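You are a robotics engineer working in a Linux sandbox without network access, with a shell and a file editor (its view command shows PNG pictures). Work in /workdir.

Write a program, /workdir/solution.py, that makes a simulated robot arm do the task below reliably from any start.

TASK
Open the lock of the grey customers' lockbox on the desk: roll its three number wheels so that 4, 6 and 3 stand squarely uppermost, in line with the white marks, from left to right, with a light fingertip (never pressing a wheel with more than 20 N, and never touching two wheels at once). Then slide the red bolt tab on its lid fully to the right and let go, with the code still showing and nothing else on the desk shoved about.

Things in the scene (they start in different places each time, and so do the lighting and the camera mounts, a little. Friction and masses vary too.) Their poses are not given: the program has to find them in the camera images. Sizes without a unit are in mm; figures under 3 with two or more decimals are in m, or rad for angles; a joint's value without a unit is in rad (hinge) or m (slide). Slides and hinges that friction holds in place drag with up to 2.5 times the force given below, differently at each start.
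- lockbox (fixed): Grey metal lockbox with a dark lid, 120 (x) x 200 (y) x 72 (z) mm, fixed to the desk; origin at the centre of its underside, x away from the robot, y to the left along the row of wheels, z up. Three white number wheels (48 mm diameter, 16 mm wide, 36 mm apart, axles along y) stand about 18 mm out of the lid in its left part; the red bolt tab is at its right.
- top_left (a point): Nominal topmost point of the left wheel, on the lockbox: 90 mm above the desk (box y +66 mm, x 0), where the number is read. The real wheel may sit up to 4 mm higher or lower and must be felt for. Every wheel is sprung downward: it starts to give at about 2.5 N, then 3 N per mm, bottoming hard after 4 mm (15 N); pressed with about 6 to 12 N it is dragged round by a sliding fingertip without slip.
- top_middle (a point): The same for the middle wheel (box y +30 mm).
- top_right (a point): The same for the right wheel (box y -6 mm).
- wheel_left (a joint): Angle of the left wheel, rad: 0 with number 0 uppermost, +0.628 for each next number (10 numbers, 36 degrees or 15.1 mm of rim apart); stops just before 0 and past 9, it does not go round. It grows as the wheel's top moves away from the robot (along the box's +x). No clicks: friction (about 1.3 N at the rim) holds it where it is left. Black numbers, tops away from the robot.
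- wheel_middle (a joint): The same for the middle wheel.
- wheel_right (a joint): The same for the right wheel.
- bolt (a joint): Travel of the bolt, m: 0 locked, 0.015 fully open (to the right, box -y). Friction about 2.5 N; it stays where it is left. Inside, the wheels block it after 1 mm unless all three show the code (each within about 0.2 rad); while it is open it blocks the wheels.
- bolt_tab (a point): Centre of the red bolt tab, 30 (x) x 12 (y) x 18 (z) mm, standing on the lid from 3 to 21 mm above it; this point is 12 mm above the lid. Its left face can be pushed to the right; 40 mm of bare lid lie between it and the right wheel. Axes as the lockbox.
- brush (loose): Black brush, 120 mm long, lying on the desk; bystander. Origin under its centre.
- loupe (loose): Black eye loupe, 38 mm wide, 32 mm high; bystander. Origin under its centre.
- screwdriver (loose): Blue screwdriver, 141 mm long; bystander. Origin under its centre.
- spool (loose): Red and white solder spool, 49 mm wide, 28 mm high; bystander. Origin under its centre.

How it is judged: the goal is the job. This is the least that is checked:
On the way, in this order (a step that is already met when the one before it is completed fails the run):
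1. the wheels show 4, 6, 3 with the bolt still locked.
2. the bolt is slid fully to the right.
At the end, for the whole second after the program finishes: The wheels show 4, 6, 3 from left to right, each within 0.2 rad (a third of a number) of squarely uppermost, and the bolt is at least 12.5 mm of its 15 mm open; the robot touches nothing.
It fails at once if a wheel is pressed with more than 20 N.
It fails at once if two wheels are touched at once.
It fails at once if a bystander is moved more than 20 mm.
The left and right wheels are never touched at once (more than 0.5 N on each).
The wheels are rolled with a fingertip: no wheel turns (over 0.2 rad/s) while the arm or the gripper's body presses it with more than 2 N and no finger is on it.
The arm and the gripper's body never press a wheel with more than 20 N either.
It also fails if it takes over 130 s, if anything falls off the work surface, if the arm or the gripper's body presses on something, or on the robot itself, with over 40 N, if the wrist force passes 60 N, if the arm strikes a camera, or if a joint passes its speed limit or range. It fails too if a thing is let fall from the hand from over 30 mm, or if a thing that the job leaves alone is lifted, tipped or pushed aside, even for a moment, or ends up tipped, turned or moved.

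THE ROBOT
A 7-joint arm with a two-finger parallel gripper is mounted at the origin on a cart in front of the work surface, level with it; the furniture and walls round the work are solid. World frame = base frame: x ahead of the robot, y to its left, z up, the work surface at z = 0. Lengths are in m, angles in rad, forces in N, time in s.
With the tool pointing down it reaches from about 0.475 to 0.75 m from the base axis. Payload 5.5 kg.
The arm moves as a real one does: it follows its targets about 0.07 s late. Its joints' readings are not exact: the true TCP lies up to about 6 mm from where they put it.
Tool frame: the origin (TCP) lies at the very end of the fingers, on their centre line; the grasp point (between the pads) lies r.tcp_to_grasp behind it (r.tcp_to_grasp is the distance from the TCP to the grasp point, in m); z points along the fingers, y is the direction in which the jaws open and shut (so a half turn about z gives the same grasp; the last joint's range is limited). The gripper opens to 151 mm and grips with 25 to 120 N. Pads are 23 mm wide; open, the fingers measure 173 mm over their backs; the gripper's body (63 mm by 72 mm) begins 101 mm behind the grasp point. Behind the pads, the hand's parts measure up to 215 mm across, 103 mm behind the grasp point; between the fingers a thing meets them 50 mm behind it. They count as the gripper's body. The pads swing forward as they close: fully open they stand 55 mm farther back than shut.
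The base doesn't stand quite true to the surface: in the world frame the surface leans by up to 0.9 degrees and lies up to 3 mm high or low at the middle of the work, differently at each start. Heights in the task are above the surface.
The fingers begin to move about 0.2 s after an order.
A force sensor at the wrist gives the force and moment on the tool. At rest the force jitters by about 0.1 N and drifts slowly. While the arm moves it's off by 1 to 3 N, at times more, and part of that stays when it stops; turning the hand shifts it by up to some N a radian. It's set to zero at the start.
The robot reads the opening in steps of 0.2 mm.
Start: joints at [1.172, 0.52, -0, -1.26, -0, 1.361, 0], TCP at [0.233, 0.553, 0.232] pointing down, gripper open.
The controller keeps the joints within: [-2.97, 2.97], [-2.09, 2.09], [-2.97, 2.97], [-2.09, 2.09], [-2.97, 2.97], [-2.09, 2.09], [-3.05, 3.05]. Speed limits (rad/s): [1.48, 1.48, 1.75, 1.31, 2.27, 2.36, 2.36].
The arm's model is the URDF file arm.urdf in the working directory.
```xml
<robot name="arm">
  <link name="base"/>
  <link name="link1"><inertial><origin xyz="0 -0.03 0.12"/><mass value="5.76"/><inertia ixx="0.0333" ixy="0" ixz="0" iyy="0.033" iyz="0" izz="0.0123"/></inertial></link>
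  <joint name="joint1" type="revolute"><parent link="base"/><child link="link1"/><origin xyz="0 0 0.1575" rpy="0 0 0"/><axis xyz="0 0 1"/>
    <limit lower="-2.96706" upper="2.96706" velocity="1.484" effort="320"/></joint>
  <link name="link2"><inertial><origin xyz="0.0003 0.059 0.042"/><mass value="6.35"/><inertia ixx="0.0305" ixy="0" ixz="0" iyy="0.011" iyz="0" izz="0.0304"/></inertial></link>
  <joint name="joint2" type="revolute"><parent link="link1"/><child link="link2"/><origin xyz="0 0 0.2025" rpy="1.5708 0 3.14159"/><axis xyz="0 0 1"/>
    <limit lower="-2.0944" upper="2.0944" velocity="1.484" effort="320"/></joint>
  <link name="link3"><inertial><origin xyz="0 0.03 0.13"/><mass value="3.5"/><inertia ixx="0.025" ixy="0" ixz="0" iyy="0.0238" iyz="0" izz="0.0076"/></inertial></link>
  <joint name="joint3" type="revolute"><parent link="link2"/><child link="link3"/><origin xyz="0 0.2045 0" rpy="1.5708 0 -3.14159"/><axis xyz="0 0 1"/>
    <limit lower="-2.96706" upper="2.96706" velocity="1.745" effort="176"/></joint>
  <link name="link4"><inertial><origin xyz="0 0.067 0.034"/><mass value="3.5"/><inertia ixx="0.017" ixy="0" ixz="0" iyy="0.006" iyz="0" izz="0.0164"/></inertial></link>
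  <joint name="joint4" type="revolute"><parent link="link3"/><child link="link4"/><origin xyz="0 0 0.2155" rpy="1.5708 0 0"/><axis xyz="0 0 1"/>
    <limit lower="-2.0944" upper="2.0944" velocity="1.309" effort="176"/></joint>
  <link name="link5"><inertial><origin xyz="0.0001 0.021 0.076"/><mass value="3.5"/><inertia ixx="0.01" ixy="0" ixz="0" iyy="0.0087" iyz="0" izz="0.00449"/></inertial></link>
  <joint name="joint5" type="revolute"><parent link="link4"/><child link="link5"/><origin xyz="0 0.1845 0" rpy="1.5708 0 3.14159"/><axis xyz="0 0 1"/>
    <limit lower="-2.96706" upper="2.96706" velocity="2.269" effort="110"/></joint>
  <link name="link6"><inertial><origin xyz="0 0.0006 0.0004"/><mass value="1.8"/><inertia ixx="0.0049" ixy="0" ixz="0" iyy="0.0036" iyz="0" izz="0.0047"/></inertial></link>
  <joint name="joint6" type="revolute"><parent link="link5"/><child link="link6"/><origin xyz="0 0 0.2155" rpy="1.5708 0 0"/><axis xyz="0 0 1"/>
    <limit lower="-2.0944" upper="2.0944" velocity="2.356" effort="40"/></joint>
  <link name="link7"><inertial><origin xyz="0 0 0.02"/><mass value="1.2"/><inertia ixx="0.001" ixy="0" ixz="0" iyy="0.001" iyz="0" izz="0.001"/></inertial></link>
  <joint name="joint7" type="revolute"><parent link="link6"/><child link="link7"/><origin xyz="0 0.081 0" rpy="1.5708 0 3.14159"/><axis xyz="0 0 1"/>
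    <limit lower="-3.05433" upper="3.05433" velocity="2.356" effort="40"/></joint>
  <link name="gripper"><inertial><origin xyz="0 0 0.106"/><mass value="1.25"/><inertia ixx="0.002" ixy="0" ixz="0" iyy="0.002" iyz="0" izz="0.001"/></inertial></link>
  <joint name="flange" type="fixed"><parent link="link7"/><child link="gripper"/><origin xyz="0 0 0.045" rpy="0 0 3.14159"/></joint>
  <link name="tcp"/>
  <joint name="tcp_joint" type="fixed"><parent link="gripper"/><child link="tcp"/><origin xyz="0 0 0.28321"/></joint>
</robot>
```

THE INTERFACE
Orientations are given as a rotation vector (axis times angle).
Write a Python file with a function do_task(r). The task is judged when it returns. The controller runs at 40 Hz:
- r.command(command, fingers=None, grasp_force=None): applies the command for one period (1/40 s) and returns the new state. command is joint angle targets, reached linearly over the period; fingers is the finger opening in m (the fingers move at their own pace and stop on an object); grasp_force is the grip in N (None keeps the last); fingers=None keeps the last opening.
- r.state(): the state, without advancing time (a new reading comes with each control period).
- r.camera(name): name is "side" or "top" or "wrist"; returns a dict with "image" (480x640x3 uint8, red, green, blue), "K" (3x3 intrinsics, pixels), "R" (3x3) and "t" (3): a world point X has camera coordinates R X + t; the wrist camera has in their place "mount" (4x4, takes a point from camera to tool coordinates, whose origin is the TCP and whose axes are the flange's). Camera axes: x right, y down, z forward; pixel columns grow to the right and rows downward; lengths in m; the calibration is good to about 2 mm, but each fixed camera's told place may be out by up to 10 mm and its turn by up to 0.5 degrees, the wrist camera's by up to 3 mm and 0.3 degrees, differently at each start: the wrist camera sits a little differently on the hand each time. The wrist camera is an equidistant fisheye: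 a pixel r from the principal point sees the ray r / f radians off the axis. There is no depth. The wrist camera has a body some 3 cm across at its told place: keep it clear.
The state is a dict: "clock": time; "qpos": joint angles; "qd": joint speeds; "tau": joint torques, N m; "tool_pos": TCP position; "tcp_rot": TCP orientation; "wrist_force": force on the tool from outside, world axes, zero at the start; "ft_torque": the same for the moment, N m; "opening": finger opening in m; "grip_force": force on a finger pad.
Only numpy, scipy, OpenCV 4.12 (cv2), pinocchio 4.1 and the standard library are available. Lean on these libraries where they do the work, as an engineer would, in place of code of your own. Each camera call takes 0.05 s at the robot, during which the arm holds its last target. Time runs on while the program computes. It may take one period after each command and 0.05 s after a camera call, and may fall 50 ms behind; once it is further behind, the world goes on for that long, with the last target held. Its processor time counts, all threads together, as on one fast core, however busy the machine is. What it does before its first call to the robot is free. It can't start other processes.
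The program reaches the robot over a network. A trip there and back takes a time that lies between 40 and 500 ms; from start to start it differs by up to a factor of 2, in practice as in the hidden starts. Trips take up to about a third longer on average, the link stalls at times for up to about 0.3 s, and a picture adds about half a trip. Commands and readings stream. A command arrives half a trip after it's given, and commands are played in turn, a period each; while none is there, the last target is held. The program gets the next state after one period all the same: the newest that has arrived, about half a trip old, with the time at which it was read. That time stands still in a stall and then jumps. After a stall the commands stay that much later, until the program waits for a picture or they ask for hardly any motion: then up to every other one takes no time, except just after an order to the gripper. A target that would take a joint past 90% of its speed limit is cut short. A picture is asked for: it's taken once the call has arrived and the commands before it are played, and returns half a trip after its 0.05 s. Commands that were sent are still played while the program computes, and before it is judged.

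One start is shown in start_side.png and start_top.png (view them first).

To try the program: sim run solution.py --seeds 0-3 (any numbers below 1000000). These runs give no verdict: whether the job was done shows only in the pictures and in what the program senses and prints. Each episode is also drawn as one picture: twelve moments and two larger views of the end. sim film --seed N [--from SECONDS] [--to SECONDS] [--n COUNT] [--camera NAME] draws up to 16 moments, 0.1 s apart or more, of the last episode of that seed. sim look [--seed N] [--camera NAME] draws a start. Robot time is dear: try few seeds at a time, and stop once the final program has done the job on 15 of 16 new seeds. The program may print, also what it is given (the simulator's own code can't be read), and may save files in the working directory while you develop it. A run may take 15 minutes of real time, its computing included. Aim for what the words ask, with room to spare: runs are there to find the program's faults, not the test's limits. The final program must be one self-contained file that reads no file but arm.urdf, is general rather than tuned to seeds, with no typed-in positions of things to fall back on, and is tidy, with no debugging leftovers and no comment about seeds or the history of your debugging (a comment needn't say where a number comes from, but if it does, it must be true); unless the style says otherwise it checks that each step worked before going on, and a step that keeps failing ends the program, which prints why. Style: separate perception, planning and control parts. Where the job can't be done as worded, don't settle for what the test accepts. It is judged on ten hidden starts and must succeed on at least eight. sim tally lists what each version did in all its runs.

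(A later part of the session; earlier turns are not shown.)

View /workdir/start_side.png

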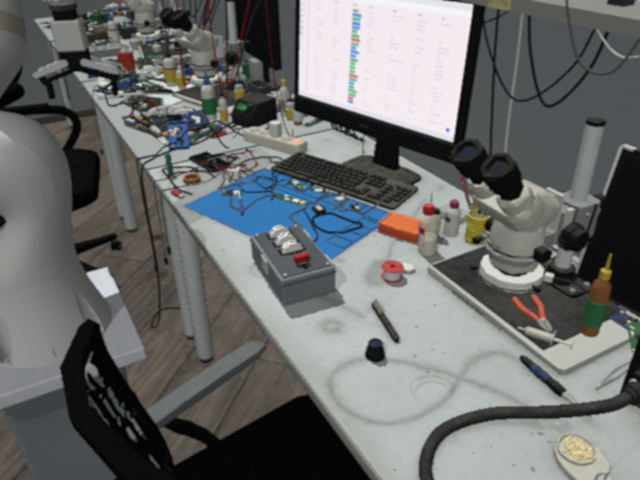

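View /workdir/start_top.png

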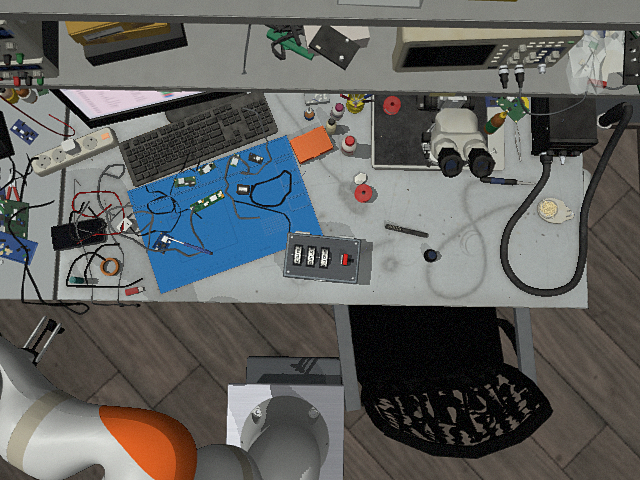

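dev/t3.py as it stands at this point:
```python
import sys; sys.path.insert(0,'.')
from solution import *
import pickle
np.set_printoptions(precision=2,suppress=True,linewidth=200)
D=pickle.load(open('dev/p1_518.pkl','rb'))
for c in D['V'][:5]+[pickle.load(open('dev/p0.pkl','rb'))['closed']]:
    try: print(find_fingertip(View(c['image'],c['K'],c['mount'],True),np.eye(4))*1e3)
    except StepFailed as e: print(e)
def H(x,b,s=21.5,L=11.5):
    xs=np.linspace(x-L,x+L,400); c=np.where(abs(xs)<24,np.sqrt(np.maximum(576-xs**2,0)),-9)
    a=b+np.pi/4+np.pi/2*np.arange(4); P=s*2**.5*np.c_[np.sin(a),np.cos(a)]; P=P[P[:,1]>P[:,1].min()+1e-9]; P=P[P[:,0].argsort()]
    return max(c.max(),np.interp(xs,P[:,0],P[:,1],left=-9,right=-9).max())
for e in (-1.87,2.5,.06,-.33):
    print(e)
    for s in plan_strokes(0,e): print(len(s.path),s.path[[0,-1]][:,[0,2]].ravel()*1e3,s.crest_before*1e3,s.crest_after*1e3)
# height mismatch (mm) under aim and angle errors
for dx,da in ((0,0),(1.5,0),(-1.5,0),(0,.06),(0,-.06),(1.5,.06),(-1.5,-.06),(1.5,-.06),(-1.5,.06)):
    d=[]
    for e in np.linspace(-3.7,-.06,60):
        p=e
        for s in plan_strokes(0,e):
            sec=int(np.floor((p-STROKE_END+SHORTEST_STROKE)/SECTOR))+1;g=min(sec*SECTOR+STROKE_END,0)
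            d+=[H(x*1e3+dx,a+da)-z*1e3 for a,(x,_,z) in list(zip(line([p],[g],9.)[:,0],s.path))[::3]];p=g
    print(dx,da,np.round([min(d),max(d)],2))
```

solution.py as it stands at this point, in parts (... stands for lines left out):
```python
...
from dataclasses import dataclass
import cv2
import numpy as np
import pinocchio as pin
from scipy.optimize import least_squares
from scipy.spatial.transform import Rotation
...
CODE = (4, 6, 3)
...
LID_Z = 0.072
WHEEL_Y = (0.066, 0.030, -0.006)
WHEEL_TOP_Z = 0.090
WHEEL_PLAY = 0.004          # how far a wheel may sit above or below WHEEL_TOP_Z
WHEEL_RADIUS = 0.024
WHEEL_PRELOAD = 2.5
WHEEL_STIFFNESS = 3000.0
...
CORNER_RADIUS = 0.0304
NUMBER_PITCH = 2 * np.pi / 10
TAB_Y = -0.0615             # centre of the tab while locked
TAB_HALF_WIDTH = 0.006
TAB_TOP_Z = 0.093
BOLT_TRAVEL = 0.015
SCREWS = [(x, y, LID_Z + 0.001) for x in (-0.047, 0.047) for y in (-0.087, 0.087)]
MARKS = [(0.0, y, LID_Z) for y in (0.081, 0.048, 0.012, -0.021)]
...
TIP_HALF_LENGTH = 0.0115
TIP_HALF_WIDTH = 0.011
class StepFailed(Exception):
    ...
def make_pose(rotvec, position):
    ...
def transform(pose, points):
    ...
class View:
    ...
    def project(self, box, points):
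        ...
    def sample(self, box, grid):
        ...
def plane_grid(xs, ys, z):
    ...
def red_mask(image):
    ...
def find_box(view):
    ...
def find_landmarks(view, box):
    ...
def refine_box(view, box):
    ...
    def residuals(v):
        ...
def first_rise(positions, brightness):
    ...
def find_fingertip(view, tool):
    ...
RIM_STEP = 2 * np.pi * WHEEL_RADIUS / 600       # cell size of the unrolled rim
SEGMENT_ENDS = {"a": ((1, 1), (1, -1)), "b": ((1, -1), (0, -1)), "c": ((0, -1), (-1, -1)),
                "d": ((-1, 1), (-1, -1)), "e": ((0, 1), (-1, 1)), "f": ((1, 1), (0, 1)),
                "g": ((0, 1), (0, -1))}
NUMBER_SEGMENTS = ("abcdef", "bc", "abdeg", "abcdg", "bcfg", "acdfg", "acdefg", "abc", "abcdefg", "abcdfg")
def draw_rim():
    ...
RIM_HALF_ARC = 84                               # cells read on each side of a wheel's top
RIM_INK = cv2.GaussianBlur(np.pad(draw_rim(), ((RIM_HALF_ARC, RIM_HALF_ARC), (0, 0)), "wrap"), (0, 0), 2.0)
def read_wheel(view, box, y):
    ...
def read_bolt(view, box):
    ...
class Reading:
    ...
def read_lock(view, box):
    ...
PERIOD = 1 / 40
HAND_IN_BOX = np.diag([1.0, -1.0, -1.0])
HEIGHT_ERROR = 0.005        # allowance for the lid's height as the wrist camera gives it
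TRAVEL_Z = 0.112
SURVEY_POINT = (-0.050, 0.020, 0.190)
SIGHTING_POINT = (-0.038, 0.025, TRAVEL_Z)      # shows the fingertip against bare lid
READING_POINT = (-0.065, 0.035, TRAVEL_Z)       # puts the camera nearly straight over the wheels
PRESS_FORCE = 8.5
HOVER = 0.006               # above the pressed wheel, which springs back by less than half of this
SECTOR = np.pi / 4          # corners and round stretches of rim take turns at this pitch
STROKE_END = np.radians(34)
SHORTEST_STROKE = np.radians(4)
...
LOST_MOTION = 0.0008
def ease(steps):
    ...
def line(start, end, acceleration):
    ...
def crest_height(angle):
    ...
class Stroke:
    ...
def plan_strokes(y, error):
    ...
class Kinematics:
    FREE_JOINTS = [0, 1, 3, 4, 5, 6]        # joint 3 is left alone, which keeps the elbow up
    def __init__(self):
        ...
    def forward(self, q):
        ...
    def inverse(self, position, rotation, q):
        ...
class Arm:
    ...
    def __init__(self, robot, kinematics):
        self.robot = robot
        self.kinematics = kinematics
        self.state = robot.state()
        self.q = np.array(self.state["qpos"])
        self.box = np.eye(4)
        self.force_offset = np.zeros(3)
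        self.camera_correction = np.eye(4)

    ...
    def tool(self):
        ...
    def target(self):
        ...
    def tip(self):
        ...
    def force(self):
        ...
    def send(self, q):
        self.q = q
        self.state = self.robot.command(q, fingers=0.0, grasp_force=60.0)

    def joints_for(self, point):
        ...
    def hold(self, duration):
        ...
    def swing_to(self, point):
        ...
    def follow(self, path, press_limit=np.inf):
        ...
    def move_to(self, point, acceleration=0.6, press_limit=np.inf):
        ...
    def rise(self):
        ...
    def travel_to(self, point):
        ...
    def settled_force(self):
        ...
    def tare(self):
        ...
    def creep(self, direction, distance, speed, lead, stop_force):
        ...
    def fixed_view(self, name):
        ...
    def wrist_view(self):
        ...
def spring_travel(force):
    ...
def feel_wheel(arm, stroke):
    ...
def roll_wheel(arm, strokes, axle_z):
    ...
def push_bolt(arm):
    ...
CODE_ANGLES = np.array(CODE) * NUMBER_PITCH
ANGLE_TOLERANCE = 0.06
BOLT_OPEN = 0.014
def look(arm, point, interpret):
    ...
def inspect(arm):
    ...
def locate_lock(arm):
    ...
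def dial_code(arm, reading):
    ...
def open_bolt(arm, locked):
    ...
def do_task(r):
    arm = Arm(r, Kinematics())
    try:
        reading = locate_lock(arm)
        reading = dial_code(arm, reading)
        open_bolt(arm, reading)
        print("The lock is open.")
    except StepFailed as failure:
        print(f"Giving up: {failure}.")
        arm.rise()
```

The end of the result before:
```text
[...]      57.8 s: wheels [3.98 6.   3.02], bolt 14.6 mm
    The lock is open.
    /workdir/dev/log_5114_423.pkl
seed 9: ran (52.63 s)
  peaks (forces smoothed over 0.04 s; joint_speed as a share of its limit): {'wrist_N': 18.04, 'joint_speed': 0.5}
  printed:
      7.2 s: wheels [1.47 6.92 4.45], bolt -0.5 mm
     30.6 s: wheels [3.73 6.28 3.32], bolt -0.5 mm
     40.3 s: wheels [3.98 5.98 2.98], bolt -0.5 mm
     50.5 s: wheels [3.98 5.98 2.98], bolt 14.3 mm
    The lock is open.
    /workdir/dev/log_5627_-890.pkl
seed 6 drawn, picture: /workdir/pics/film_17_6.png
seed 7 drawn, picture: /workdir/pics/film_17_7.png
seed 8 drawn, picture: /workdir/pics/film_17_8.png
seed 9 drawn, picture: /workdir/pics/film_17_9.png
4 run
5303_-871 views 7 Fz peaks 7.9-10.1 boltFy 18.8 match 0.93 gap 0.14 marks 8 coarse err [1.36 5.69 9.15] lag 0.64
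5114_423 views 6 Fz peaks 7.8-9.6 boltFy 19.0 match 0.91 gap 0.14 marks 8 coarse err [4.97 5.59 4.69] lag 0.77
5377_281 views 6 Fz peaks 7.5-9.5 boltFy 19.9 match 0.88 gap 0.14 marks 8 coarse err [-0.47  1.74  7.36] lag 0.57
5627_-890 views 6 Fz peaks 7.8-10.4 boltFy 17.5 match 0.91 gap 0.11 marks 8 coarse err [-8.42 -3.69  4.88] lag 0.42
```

```bash
cd /workdir; sed -i 's/\[g\],9\.)/[g],6.)/' dev/t3.py; python3 dev/t3.py | tail -9
python3 - <<'E'
s=open('solution.py').read()
def rep(a,b):
    global s
    assert s.count(a)==1,a
    s=s.replace(a,b)
rep('''        self.camera_correction = np.eye(4)
''','''        self.hardest_press = 0.0
        self.camera_correction = np.eye(4)
''')
rep('''grasp_force=60.0)
''','''grasp_force=60.0)
        self.hardest_press = max(self.hardest_press, self.force[2])
''')
rep('''print("The lock is open.")''','''print(f"The lock is open. The hardest downward press was {arm.hardest_press:.1f} N.")''')
open('solution.py','w').write(s)
E
cat > dev/t4.py <<'E'
import sys,glob,pickle,subprocess; sys.path.insert(0,'.')
from solution import *
rng=np.random.default_rng(0);bad=n=0;w=[]
for f in glob.glob('dev/log_*'):
    D=pickle.load(open(f,'rb'));v,b,_=D['views'][0];v=View(**v);ref=refine_box(v,b)
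    for _ in range(12):
        b2=ref@make_pose([0,0,rng.uniform(-.09,.09)],rng.uniform(-1,1,3)*[.028,.028,.012]);n+=1
        try: w.append(np.linalg.norm(refine_box(v,b2)[:3,3]-ref[:3,3]))
        except Exception as e: bad+=1;print(f,repr(e))
    v,b,_=D['views'][1];v=View(**v)
print(n,bad,np.sort(w)[-4:])
c=pickle.load(open('dev/p0.pkl','rb'))['top'];P=np.eye(4);P[:3,:3]=c['R'];P[:3,3]=c['t'];R=[]
for s in range(200,240):
    f=subprocess.run(f'sim look --seed {s} --camera top'.split(),capture_output=True,text=True).stdout.split()[-1]
    try: b=find_box(View(cv2.imread(f)[...,::-1].copy(),c['K'],np.linalg.inv(P),False));R.append([*b[:2,3],np.arctan2(b[1,0],b[0,0])])
    except StepFailed as e: print(s,f,e)
print(len(R),np.min(R,0),np.max(R,0))
E
python3 dev/t4.py; cat solution.py
```

```text
0 0 [-0.38 -0.  ]
1.5 0 [-0.7   0.36]
-1.5 0 [-0.02  0.23]
0 0.06 [-1.06  0.4 ]
0 -0.06 [-0.54  0.97]
1.5 0.06 [-1.06  0.4 ]
-1.5 -0.06 [-0.54  0.97]
1.5 -0.06 [-0.7  1.3]
-1.5 0.06 [-1.06  1.06]
120 0 [0.00023491 0.00024506 0.00029288 0.00034932]
40 [ 0.49303897 -0.11740712 -0.33161256] [0.58605554 0.05538572 0.36651914]
"""Open the lockbox: dial its code with the shut fingertips, then slide the bolt.

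Perception finds the box and reads the wheels, planning lays out fingertip paths in the
box's frame, control plays them on the arm, and the task at the end ties them together.
Units are m, rad, N and s.
"""
from dataclasses import dataclass

import cv2
import numpy as np
import pinocchio as pin
from scipy.optimize import least_squares
from scipy.spatial.transform import Rotation

cv2.setNumThreads(1)

CODE = (4, 6, 3)

# The lockbox, in its own frame.
LID_Z = 0.072
WHEEL_Y = (0.066, 0.030, -0.006)
WHEEL_TOP_Z = 0.090
WHEEL_PLAY = 0.004          # how far a wheel may sit above or below WHEEL_TOP_Z
WHEEL_RADIUS = 0.024
WHEEL_PRELOAD = 2.5
WHEEL_STIFFNESS = 3000.0
# The wheels look round but are not round to the touch: the four corners of a square stand
# out of the rim. A side of the square is uppermost when the wheel shows its code number.
CORNER_RADIUS = 0.0304
NUMBER_PITCH = 2 * np.pi / 10
TAB_Y = -0.0615             # centre of the tab while locked
TAB_HALF_WIDTH = 0.006
TAB_TOP_Z = 0.093
BOLT_TRAVEL = 0.015
SCREWS = [(x, y, LID_Z + 0.001) for x in (-0.047, 0.047) for y in (-0.087, 0.087)]
MARKS = [(0.0, y, LID_Z) for y in (0.081, 0.048, 0.012, -0.021)]

# The end of the shut fingers, in the tool frame.
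TIP_HALF_LENGTH = 0.0115
TIP_HALF_WIDTH = 0.011


class StepFailed(Exception):
    """A step of the job could not be done or could not be confirmed."""


def make_pose(rotvec, position):
    pose = np.eye(4)
    pose[:3, :3] = Rotation.from_rotvec(rotvec).as_matrix()
    pose[:3, 3] = position
    return pose


def transform(pose, points):
    return np.asarray(points) @ pose[:3, :3].T + pose[:3, 3]


# ---------------------------------------------------------------------------- perception

@dataclass
class View:
    """A picture, with the pose of its camera in the world."""
    image: np.ndarray
    K: np.ndarray
    pose: np.ndarray
    fisheye: bool

    def project(self, box, points):
        """Pixels at which points given in the box's frame appear."""
        p = transform(np.linalg.inv(self.pose) @ box, points)
        if self.fisheye:
            radius = np.maximum(np.hypot(p[..., 0], p[..., 1]), 1e-9)
            scale = np.arctan2(radius, p[..., 2]) / radius
        else:
            scale = 1 / p[..., 2]
        return p[..., :2] * scale[..., None] * np.diag(self.K)[:2] + self.K[:2, 2]

    def sample(self, box, grid):
        """Colours seen at a 2-D array of points given in the box's frame."""
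        pixels = self.project(box, grid).astype(np.float32)
        return cv2.remap(self.image, pixels, None, cv2.INTER_CUBIC).astype(np.float32)


def plane_grid(xs, ys, z):
    x, y = np.meshgrid(xs, ys, indexing="ij")
    return np.stack([x, y, np.full_like(x, z)], axis=-1)


def red_mask(image):
    red = image[..., 0].astype(np.float32)
    return (red > 1.8 * image[..., 1:].max(axis=-1)) & (red > 50)


def find_box(view):
    """Rough box pose from overhead: a red spot with three pale wheels on a dark lid beside it."""
    wheels = [(x, y, WHEEL_TOP_Z - 0.004) for y in WHEEL_Y for x in np.linspace(-0.014, 0.014, 5)]
    lid = [(x, y, LID_Z) for y in np.linspace(-0.08, 0.08, 9) for x in (-0.04, 0.04)]
    lid += [(x, y, LID_Z) for y in (0.048, 0.012, -0.025, -0.035) for x in (-0.015, 0.015)]
    pattern = np.r_[np.ones(len(wheels)), np.zeros(len(lid))]
    pattern = (pattern - pattern.mean()) / pattern.std()
    tab = np.array([0.0, TAB_Y, TAB_TOP_Z])
    turns = Rotation.from_euler("z", np.arange(-90, 91)[:, None], degrees=True)
    offsets = (np.array(wheels + lid) - tab) @ turns.as_matrix().transpose(0, 2, 1)

    smooth = View(cv2.GaussianBlur(view.image, (0, 0), 0.7), view.K, view.pose, view.fisheye)
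    _, _, stats, centres = cv2.connectedComponentsWithStats(red_mask(view.image).astype(np.uint8))
    best_score, best_box = 0.7, None
    for area, centre in zip(stats[1:, cv2.CC_STAT_AREA], centres[1:]):
        if not 12 <= area <= 150:
            continue
        eye, ray = view.pose[:3, 3], view.pose[:3, :3] @ np.linalg.solve(view.K, [*centre, 1.0])
        spot = eye + ray * (TAB_TOP_Z - eye[2]) / ray[2]
        grey = smooth.sample(np.eye(4), spot + offsets).mean(axis=-1)
        scores = grey @ pattern / len(pattern) / (grey.std(axis=1) + 1.0)
        i = int(scores.argmax())
        if scores[i] > best_score:
            best_score, best_box = scores[i], make_pose(turns[i].as_rotvec(), spot - turns[i].apply(tab))
    if best_box is None:
        raise StepFailed("the lockbox is not to be seen from overhead")
    return best_box


def find_landmarks(view, box):
    """Pixels of the lid's screws and white marks, searched for round a rough box pose."""
    step, reach, window = 0.0005, 70, 6      # grid spacing; search ranges in grid cells
    xs, ys = np.arange(-0.105, 0.105, step), np.arange(-0.145, 0.145, step)
    # Spots are found in log brightness, where a shadow does not change their contrast.
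    level = np.log(view.sample(box, plane_grid(xs, ys, LID_Z)).min(axis=-1) + 8.0)
    spots = cv2.morphologyEx(level, cv2.MORPH_TOPHAT, np.ones((17, 1), np.uint8))
    screw_map = cv2.GaussianBlur(np.minimum(
        spots, cv2.morphologyEx(level, cv2.MORPH_TOPHAT, np.ones((1, 17), np.uint8))), (0, 0), 3)
    mark_map = cv2.GaussianBlur(spots, (0, 0), sigmaX=3, sigmaY=1.5)
    maps = [screw_map] * len(SCREWS) + [mark_map] * len(MARKS)
    votes = [np.minimum(spot_map, 0.35) for spot_map in maps]
    model = np.array(SCREWS + MARKS)[:, :2]

    best_score, best_cells = -np.inf, None
    for yaw in np.radians(np.arange(-6, 6.1, 1.0)):
        turn = np.array([[np.cos(yaw), -np.sin(yaw)], [np.sin(yaw), np.cos(yaw)]])
        for scale in (0.96, 0.98, 1.0, 1.02, 1.04):
            cells = np.rint((scale * model @ turn.T - (xs[0], ys[0])) / step).astype(int)
            total = sum(m[i - reach:i + reach + 1, j - reach:j + reach + 1] for m, (i, j) in zip(votes, cells))
            if total.max() > best_score:
                best_score = total.max()
                best_cells = cells + np.unravel_index(total.argmax(), total.shape) - reach

    found, points = [], []
    for k, (spot_map, (i, j)) in enumerate(zip(maps, best_cells)):
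        wide = 2 * window if k < len(SCREWS) else 3 * window
        patch = spot_map[i - 2 * window:i + 2 * window + 1, j - wide:j + wide + 1]
        peak = spot_map[i - window:i + window + 1, j - window:j + window + 1].max()
        if peak < 0.12:
            continue
        weights = np.clip(patch - 0.4 * peak, 0, 0.3 * peak)
        _, labels = cv2.connectedComponents((weights > 0).astype(np.uint8))
        weights = weights * (labels == labels[tuple(np.argwhere(patch == peak)[0])])
        moments = cv2.moments(weights.astype(np.float32))
        found.append(k)
        points.append((xs[i - 2 * window] + step * moments["m01"] / moments["m00"],
                       ys[j - wide] + step * moments["m10"] / moments["m00"], LID_Z))
    if len(found) < 6:
        raise StepFailed("too few of the lid's screws and marks are to be seen")
    return np.array(SCREWS + MARKS)[found], view.project(box, np.array(points))


def refine_box(view, box):
    """Box pose fitted to the lid's landmarks in a wrist picture; it is taken to be nearly level."""
    model, pixels = find_landmarks(view, box)

    def residuals(v):
        misfit = view.project(make_pose(v[:3], v[3:]), model) - pixels
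        return np.r_[misfit.ravel(), v[:2] * 20.0]

    start = np.r_[Rotation.from_matrix(box[:3, :3]).as_rotvec(), box[:3, 3]]
    fit = least_squares(residuals, start, loss="soft_l1", f_scale=0.4, x_scale=[1, 1, 1, 0.1, 0.1, 0.1])
    errors = np.linalg.norm(fit.fun[:-2].reshape(-1, 2), axis=1)
    if np.sum(errors < 1.5) < 6:
        raise StepFailed("the landmarks found do not fit the lid")
    return make_pose(fit.x[:3], fit.x[3:])


def first_rise(positions, brightness):
    """Where a brightness profile that starts on the black finger leaves it."""
    outside = np.flatnonzero(brightness > brightness[:10].mean() + 8)
    if len(outside) == 0:
        raise StepFailed("the fingertip does not stand out in the wrist picture")
    near = np.abs(positions - positions[outside[0]]) < 0.002
    slope = np.gradient(brightness) * near
    return np.average(positions, weights=np.maximum(slope - 0.3 * slope.max(), 0))


def find_fingertip(view, tool):
    """How far from its true place, in the tool frame, the wrist camera sees the fingertip."""
    xs = np.arange(0.002, 0.020, 0.0001)
    ahead = view.sample(tool, plane_grid(xs, np.linspace(-0.006, 0.006, 25), 0.0)).mean(axis=(1, 2))
    front = first_rise(xs, ahead)
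    sides = []
    for sign in (1, -1):
        ys = sign * np.arange(0.003, 0.020, 0.0001)
        face = plane_grid(ys, np.linspace(-0.020, -0.008, 13), front)[..., [2, 0, 1]]
        sides.append(first_rise(ys, view.sample(tool, face).mean(axis=(1, 2))))
    offset = np.array([front - TIP_HALF_LENGTH, np.mean(sides), 0.0])
    if np.abs(offset).max() > 0.006 or abs(sides[0] - sides[1] - 2 * TIP_HALF_WIDTH) > 0.003:
        raise StepFailed("the outline found is not the fingertip's")
    return offset


RIM_STEP = 2 * np.pi * WHEEL_RADIUS / 600       # cell size of the unrolled rim
SEGMENT_ENDS = {"a": ((1, 1), (1, -1)), "b": ((1, -1), (0, -1)), "c": ((0, -1), (-1, -1)),
                "d": ((-1, 1), (-1, -1)), "e": ((0, 1), (-1, 1)), "f": ((1, 1), (0, 1)),
                "g": ((0, 1), (0, -1))}
NUMBER_SEGMENTS = ("abcdef", "bc", "abdeg", "abcdg", "bcfg", "acdfg", "acdefg", "abc", "abcdefg", "abcdfg")


def draw_rim():
    """The ink on an unrolled wheel. Row i is uppermost at wheel angle i * RIM_STEP / WHEEL_RADIUS."""
    half_size, half_stroke = np.array([0.0046, 0.0026]), 0.0007
    rim = plane_grid(-np.arange(600) * RIM_STEP, np.arange(-18, 19) * RIM_STEP, 0.0)[..., :2]
    ink = np.zeros(rim.shape[:2], np.float32)
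    for place in range(11):
        local = rim + (place * NUMBER_PITCH * WHEEL_RADIUS, 0.0)
        for segment in NUMBER_SEGMENTS[place % 10]:
            ends = np.array(SEGMENT_ENDS[segment]) * half_size
            outside = np.maximum(ends.min(axis=0) - local, local - ends.max(axis=0)).max(axis=-1)
            ink = np.maximum(ink, np.clip(0.5 + (half_stroke - outside) / RIM_STEP, 0, 1))
    return ink.astype(np.float32)


RIM_HALF_ARC = 84                               # cells read on each side of a wheel's top
RIM_INK = cv2.GaussianBlur(np.pad(draw_rim(), ((RIM_HALF_ARC, RIM_HALF_ARC), (0, 0)), "wrap"), (0, 0), 2.0)


def read_wheel(view, box, y):
    """Angle of the wheel at box y, by matching its unrolled top against the drawn rim."""
    arc, across = np.meshgrid(np.arange(RIM_HALF_ARC, -RIM_HALF_ARC - 1, -1) * RIM_STEP / WHEEL_RADIUS,
                              np.arange(-24, 25) * RIM_STEP, indexing="ij")
    surface = np.stack([WHEEL_RADIUS * np.sin(arc), y + across,
                        WHEEL_TOP_Z - WHEEL_RADIUS * (1 - np.cos(arc))], axis=-1)
    grey = view.sample(box, surface).mean(axis=-1)
    paper = cv2.morphologyEx(grey, cv2.MORPH_CLOSE, cv2.getStructuringElement(cv2.MORPH_ELLIPSE, (17, 17)))
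    ink = 1 - (grey + 1) / (paper + 1)
    width = RIM_INK.shape[1]
    scores = np.max([cv2.matchTemplate(RIM_INK, ink[:, j:j + width], cv2.TM_CCOEFF_NORMED)[:, 0]
                     for j in range(ink.shape[1] - width + 1)], axis=0)
    angles = np.arange(len(scores)) * RIM_STEP / WHEEL_RADIUS
    best = int(scores.argmax())
    rival = scores[np.cos(angles - angles[best]) < np.cos(NUMBER_PITCH / 2)].max()
    if scores[best] < 0.55 or scores[best] - rival < 0.06:
        raise StepFailed(f"a wheel cannot be read (match {scores[best]:.2f}, next best {rival:.2f})")
    return (angles[best] + NUMBER_PITCH / 2) % (2 * np.pi) - NUMBER_PITCH / 2


def read_bolt(view, box):
    """Travel of the bolt, from the right edge of the tab's top. The camera must be left of the tab."""
    ys = np.arange(TAB_Y - 0.030, TAB_Y + 0.012, 0.0001)
    colour = view.sample(box, plane_grid(np.linspace(-0.010, 0.010, 21), ys, TAB_TOP_Z)).mean(axis=0)
    if not red_mask(colour).any():
        raise StepFailed("the bolt tab is not to be seen")
    redness = colour[:, 0] - colour[:, 1:].mean(axis=1)
    return TAB_Y - TAB_HALF_WIDTH - ys[np.argmax(redness > 0.45 * redness.max())]


@dataclass
class Reading:
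    box: np.ndarray
    angles: np.ndarray
    bolt: float


def read_lock(view, box):
    box = refine_box(view, box)
    return Reading(box, np.array([read_wheel(view, box, y) for y in WHEEL_Y]), read_bolt(view, box))


# ------------------------------------------------------------------------------ planning
# Fingertip positions are in the box's frame. The hand points down, jaws along the row of
# wheels and camera on the far side.

PERIOD = 1 / 40
HAND_IN_BOX = np.diag([1.0, -1.0, -1.0])
HEIGHT_ERROR = 0.005        # allowance for the lid's height as the wrist camera gives it
TRAVEL_Z = 0.112
SURVEY_POINT = (-0.050, 0.020, 0.190)
SIGHTING_POINT = (-0.038, 0.025, TRAVEL_Z)      # shows the fingertip against bare lid
READING_POINT = (-0.065, 0.035, TRAVEL_Z)       # puts the camera nearly straight over the wheels
PRESS_FORCE = 8.5
HOVER = 0.006               # above the pressed wheel, which springs back by less than half of this
SECTOR = np.pi / 4          # corners and round stretches of rim take turns at this pitch
STROKE_END = np.radians(34)
SHORTEST_STROKE = np.radians(4)
# The arm gives under the drag and, when pressing, also outwards. The two cancel on a stroke
# away from the robot and add up to this on a stroke towards it.
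LOST_MOTION = 0.0008


def ease(steps):
    """Minimum-jerk progress from just after 0 to 1."""
    u = np.arange(1, steps + 1) / steps
    return (u ** 3 * (10 - 15 * u + 6 * u ** 2))[:, None]


def line(start, end, acceleration):
    """Straight path from rest to rest with the given peak acceleration, a point per period."""
    start, end = np.asarray(start), np.asarray(end)
    duration = max(np.sqrt(5.8 * np.linalg.norm(end - start) / acceleration), 0.2)
    return start + ease(int(np.ceil(duration / PERIOD))) * (end - start)


def crest_height(angle):
    """Height of a wheel's highest point over its axle, at an angle from its code number."""
    corner = angle % (2 * SECTOR) - SECTOR
    return max(WHEEL_RADIUS, CORNER_RADIUS * np.cos(corner))


@dataclass
class Stroke:
    """One drag of the fingertip, with heights measured from the wheel's axle."""
    path: np.ndarray
    crest_before: float
    crest_after: float


def plan_strokes(y, error):
    """The next strokes towards its code number for the wheel at box y, an angle error away.

    Each stroke carries one corner, or one round stretch between two corners, over the top.
    It starts shortly before the top and ends well after it: downhill needs less friction.
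    The plan ends after a corner, so that the wheel is read before the tip comes down again:
    had it slipped, the corner would still be standing in the way.
    """
    sign, progress = -np.sign(error), -abs(error)
    strokes, on_corner = [], False
    while progress < 0 and not on_corner:
        sector = int(np.floor((progress - STROKE_END + SHORTEST_STROKE) / SECTOR)) + 1
        goal = min(sector * SECTOR + STROKE_END, 0.0)
        angles = line([progress], [goal], 6.0)[:, 0] - sector * SECTOR
        on_corner = sector % 2 == 1
        if on_corner:
            x, z = CORNER_RADIUS * np.sin(angles), CORNER_RADIUS * np.cos(angles)
        else:
            # Running a little ahead keeps the tip's rear edge off the corner that follows.
            x, z = WHEEL_RADIUS * angles + 0.0015, np.full_like(angles, WHEEL_RADIUS)
            if sign < 0:
                x += LOST_MOTION * ease(len(x))[:, 0]
        path = np.column_stack([sign * x, np.full_like(x, y), z])
        strokes.append(Stroke(path, crest_height(progress), crest_height(goal)))
        progress = goal
    return strokes


class Kinematics:
    FREE_JOINTS = [0, 1, 3, 4, 5, 6]        # joint 3 is left alone, which keeps the elbow up

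    def __init__(self):
        self.model = pin.buildModelFromUrdf("arm.urdf")
        self.data = self.model.createData()
        self.tcp = self.model.getFrameId("tcp")

    def forward(self, q):
        pin.framesForwardKinematics(self.model, self.data, q)
        return self.data.oMf[self.tcp].homogeneous.copy()

    def inverse(self, position, rotation, q):
        """Joint angles for a tool pose, found by small steps from q."""
        q = q.copy()
        for _ in range(100):
            pose = self.forward(q)
            error = np.r_[position - pose[:3, 3], pin.log3(rotation @ pose[:3, :3].T)]
            if np.abs(error).max() < 1e-6:
                if np.all(np.abs(q) < self.model.upperPositionLimit - 0.03):
                    return q
                break
            jacobian = pin.computeFrameJacobian(self.model, self.data, q, self.tcp, pin.LOCAL_WORLD_ALIGNED)
            change = np.linalg.lstsq(jacobian[:, self.FREE_JOINTS], error, rcond=1e-4)[0]
            q[self.FREE_JOINTS] += change * min(1.0, 0.1 / np.abs(change).max())
        raise StepFailed(f"the arm cannot reach {np.round(position, 3)}")


# ------------------------------------------------------------------------------- control

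class Arm:
    """Moves the shut fingertips, and reports their place and load, in the box's frame."""

    def __init__(self, robot, kinematics):
        self.robot = robot
        self.kinematics = kinematics
        self.state = robot.state()
        self.q = np.array(self.state["qpos"])
        self.box = np.eye(4)
        self.force_offset = np.zeros(3)
        self.hardest_press = 0.0
        self.camera_correction = np.eye(4)

    @property
    def tool(self):
        return self.kinematics.forward(self.q)

    @property
    def target(self):
        return transform(np.linalg.inv(self.box), self.tool[:3, 3])

    @property
    def tip(self):
        return transform(np.linalg.inv(self.box), self.state["tool_pos"])

    @property
    def force(self):
        return (self.state["wrist_force"] - self.force_offset) @ self.box[:3, :3]

    def send(self, q):
        self.q = q
        self.state = self.robot.command(q, fingers=0.0, grasp_force=60.0)
        self.hardest_press = max(self.hardest_press, self.force[2])

    def joints_for(self, point):
        return self.kinematics.inverse(transform(self.box, point), self.box[:3, :3] @ HAND_IN_BOX, self.q)

    def hold(self, duration):
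        for _ in range(round(duration / PERIOD)):
            self.send(self.q)

    def swing_to(self, point):
        """Long move through free space, straight in joint space at half the speed limits."""
        start, change = self.q, self.joints_for(point) - self.q
        duration = max(1.875 * np.max(np.abs(change) / (0.5 * self.kinematics.model.velocityLimit)), 1.5)
        for q in start + ease(int(duration / PERIOD)) * change:
            self.send(q)

    def follow(self, path, press_limit=np.inf):
        for point in path:
            self.send(self.joints_for(point))
            if self.force[2] > press_limit:
                raise StepFailed(f"the fingertip is pressed with {self.force[2]:.0f} N")

    def move_to(self, point, acceleration=0.6, press_limit=np.inf):
        self.follow(line(self.target, point, acceleration), press_limit)

    def rise(self):
        x, y, z = self.target
        if z < TRAVEL_Z - 0.002:
            self.move_to((x, y, TRAVEL_Z))

    def travel_to(self, point):
        """Go up, across above the wheels and the tab, and down to a point."""
        self.rise()
        self.move_to((point[0], point[1], max(point[2], TRAVEL_Z)))
        if point[2] < TRAVEL_Z:
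            self.move_to(point)

    def settled_force(self):
        """Mean force once the readings, which come late, show the arm at rest at its target."""
        samples = {}
        for _ in range(round(4.0 / PERIOD)):
            self.send(self.q)
            if np.linalg.norm(self.tip - self.target) < 0.002 and np.abs(self.state["qd"]).max() < 0.008:
                samples[self.state["clock"]] = self.force
            else:
                samples.clear()
            if len(samples) >= 5:
                return np.mean(list(samples.values()), axis=0)
        raise StepFailed("the arm does not come to rest at its target")

    def tare(self):
        self.force_offset = self.force_offset + self.box[:3, :3] @ self.settled_force()

    def creep(self, direction, distance, speed, lead, stop_force):
        """Advance until resisted with stop_force; returns False if the distance runs out first.

        The target is never more than lead(force) ahead of the last position that was read,
        which bounds the force whatever the delay of the link.
        """
        start, direction = self.target, np.asarray(direction, float)
        advance, resisted = 0.0, set()
        for _ in range(round(20.0 / PERIOD)):
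            reached, load = (self.tip - start) @ direction, -self.force @ direction
            resisted = resisted | {self.state["clock"]} if load > stop_force else set()
            if len(resisted) >= 3:
                return True
            if reached > distance:
                return False
            if not resisted:
                advance = max(advance, min(advance + speed * PERIOD, reached + lead(load)))
            self.send(self.joints_for(start + advance * direction))
        raise StepFailed("the fingertip makes no headway")

    def fixed_view(self, name):
        shot = self.robot.camera(name)
        pose = np.linalg.inv(make_pose(Rotation.from_matrix(shot["R"]).as_rotvec(), shot["t"]))
        return View(shot["image"], shot["K"], pose, fisheye=False)

    def wrist_view(self):
        self.hold(0.25)
        shot = self.robot.camera("wrist")
        return View(shot["image"], shot["K"], self.tool @ self.camera_correction @ shot["mount"], fisheye=True)


def spring_travel(force):
    """How far a wheel has sunk under a force."""
    return max(force - WHEEL_PRELOAD, 0.0) / WHEEL_STIFFNESS


def feel_wheel(arm, stroke):
    """Press a wheel where a stroke starts; returns the height of its axle under PRESS_FORCE."""
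    x, y, height = stroke.path[0]
    margin = WHEEL_PLAY + HEIGHT_ERROR
    arm.travel_to((x, y, WHEEL_TOP_Z - WHEEL_RADIUS + height + margin))
    arm.tare()
    if not arm.creep((0, 0, -1), 2 * margin + 0.003, 0.010,
                     lambda load: spring_travel(PRESS_FORCE + 1.5) - spring_travel(load), 4.5):
        raise StepFailed("no wheel was felt under the fingertip")
    load = arm.settled_force()[2]
    if load < WHEEL_PRELOAD + 1.0:
        raise StepFailed("the touch on a wheel was not confirmed")
    axle_z = arm.tip[2] + spring_travel(load) - spring_travel(PRESS_FORCE) - height
    arm.move_to((x, y, axle_z + stroke.crest_before + HOVER))
    return axle_z


def roll_wheel(arm, strokes, axle_z):
    """Play strokes on a wheel. The fingertip starts and ends clear above it."""
    limit = PRESS_FORCE + 5.0
    for stroke in strokes:
        path = stroke.path + (0.0, 0.0, axle_z)
        arm.move_to((*path[0, :2], axle_z + stroke.crest_before + HOVER), 0.6, limit)
        arm.move_to(path[0], 0.25, limit)
        arm.follow(path, limit)
        arm.move_to((*path[-1, :2], axle_z + stroke.crest_after + HOVER), 0.4, limit)


def push_bolt(arm):
    """Push the tab's left face to the right until the bolt stops, then back away from it."""
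    gap = 0.004
    arm.travel_to((0.0, TAB_Y + TAB_HALF_WIDTH + TIP_HALF_WIDTH + gap, LID_Z + 0.011))
    arm.tare()
    arm.creep((0, -1, 0), gap + BOLT_TRAVEL + 0.006, 0.010, lambda load: 0.0022, 10.5)
    arm.move_to(arm.target + (0.0, 0.007, 0.0))


# ---------------------------------------------------------------------------------- task

CODE_ANGLES = np.array(CODE) * NUMBER_PITCH
ANGLE_TOLERANCE = 0.06
BOLT_OPEN = 0.014


def look(arm, point, interpret):
    """Interpret a wrist picture from a point, shifting the hand a little if it is unclear."""
    for shift in ((0, 0, 0), (0.002, -0.020, 0.003), (0.004, 0.020, 0.006)):
        arm.travel_to(np.add(point, shift))
        try:
            return interpret(arm.wrist_view())
        except StepFailed as failure:
            reason = failure
    raise reason


def inspect(arm):
    reading = look(arm, READING_POINT, lambda view: read_lock(view, arm.box))
    numbers = np.round(reading.angles / NUMBER_PITCH, 2)
    print(f"{arm.state['clock']:5.1f} s: wheels {numbers}, bolt {1000 * reading.bolt:.1f} mm")
    return reading


def locate_lock(arm):
    """Find the box, and line the wrist camera up with the fingertip; returns a first reading."""
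    arm.box = find_box(arm.fixed_view("top"))
    arm.swing_to(SURVEY_POINT)
    arm.box = look(arm, SURVEY_POINT, lambda view: refine_box(view, arm.box))
    if arm.state["opening"] > 0.002:
        raise StepFailed("the fingers did not shut")
    arm.camera_correction[:3, 3] = -look(arm, SIGHTING_POINT, lambda view: find_fingertip(view, arm.tool))
    reading = inspect(arm)
    arm.box = reading.box
    return reading


def dial_code(arm, reading):
    """Roll the wheels a few strokes at a time, reading them in between, until the code shows."""
    axle_heights = {}
    for _ in range(8):
        try:
            for y, error in zip(WHEEL_Y, reading.angles - CODE_ANGLES):
                if abs(error) <= ANGLE_TOLERANCE:
                    continue
                strokes = plan_strokes(y, error)
                if y in axle_heights:
                    arm.travel_to((*strokes[0].path[0, :2], TRAVEL_Z))
                else:
                    axle_heights[y] = feel_wheel(arm, strokes[0])
                roll_wheel(arm, strokes, axle_heights[y])
        except StepFailed as failure:
            print(f"Lifting off to look and feel again: {failure}.")
            axle_heights.pop(y, None)
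        reading = inspect(arm)
        if np.abs(reading.angles - CODE_ANGLES).max() <= ANGLE_TOLERANCE:
            return reading
    raise StepFailed("the wheels would not come to the code")


def open_bolt(arm, locked):
    """Push the bolt until the camera shows it fully moved from its locked reading."""
    for _ in range(2):
        push_bolt(arm)
        reading = inspect(arm)
        if np.abs(reading.angles - CODE_ANGLES).max() > 2 * ANGLE_TOLERANCE:
            raise StepFailed("the code no longer shows")
        if reading.bolt - locked.bolt >= BOLT_OPEN:
            return
    raise StepFailed("the bolt would not open")


def do_task(r):
    arm = Arm(r, Kinematics())
    try:
        reading = locate_lock(arm)
        reading = dial_code(arm, reading)
        open_bolt(arm, reading)
        print(f"The lock is open. The hardest downward press was {arm.hardest_press:.1f} N.")
    except StepFailed as failure:
        print(f"Giving up: {failure}.")
        arm.rise()
```

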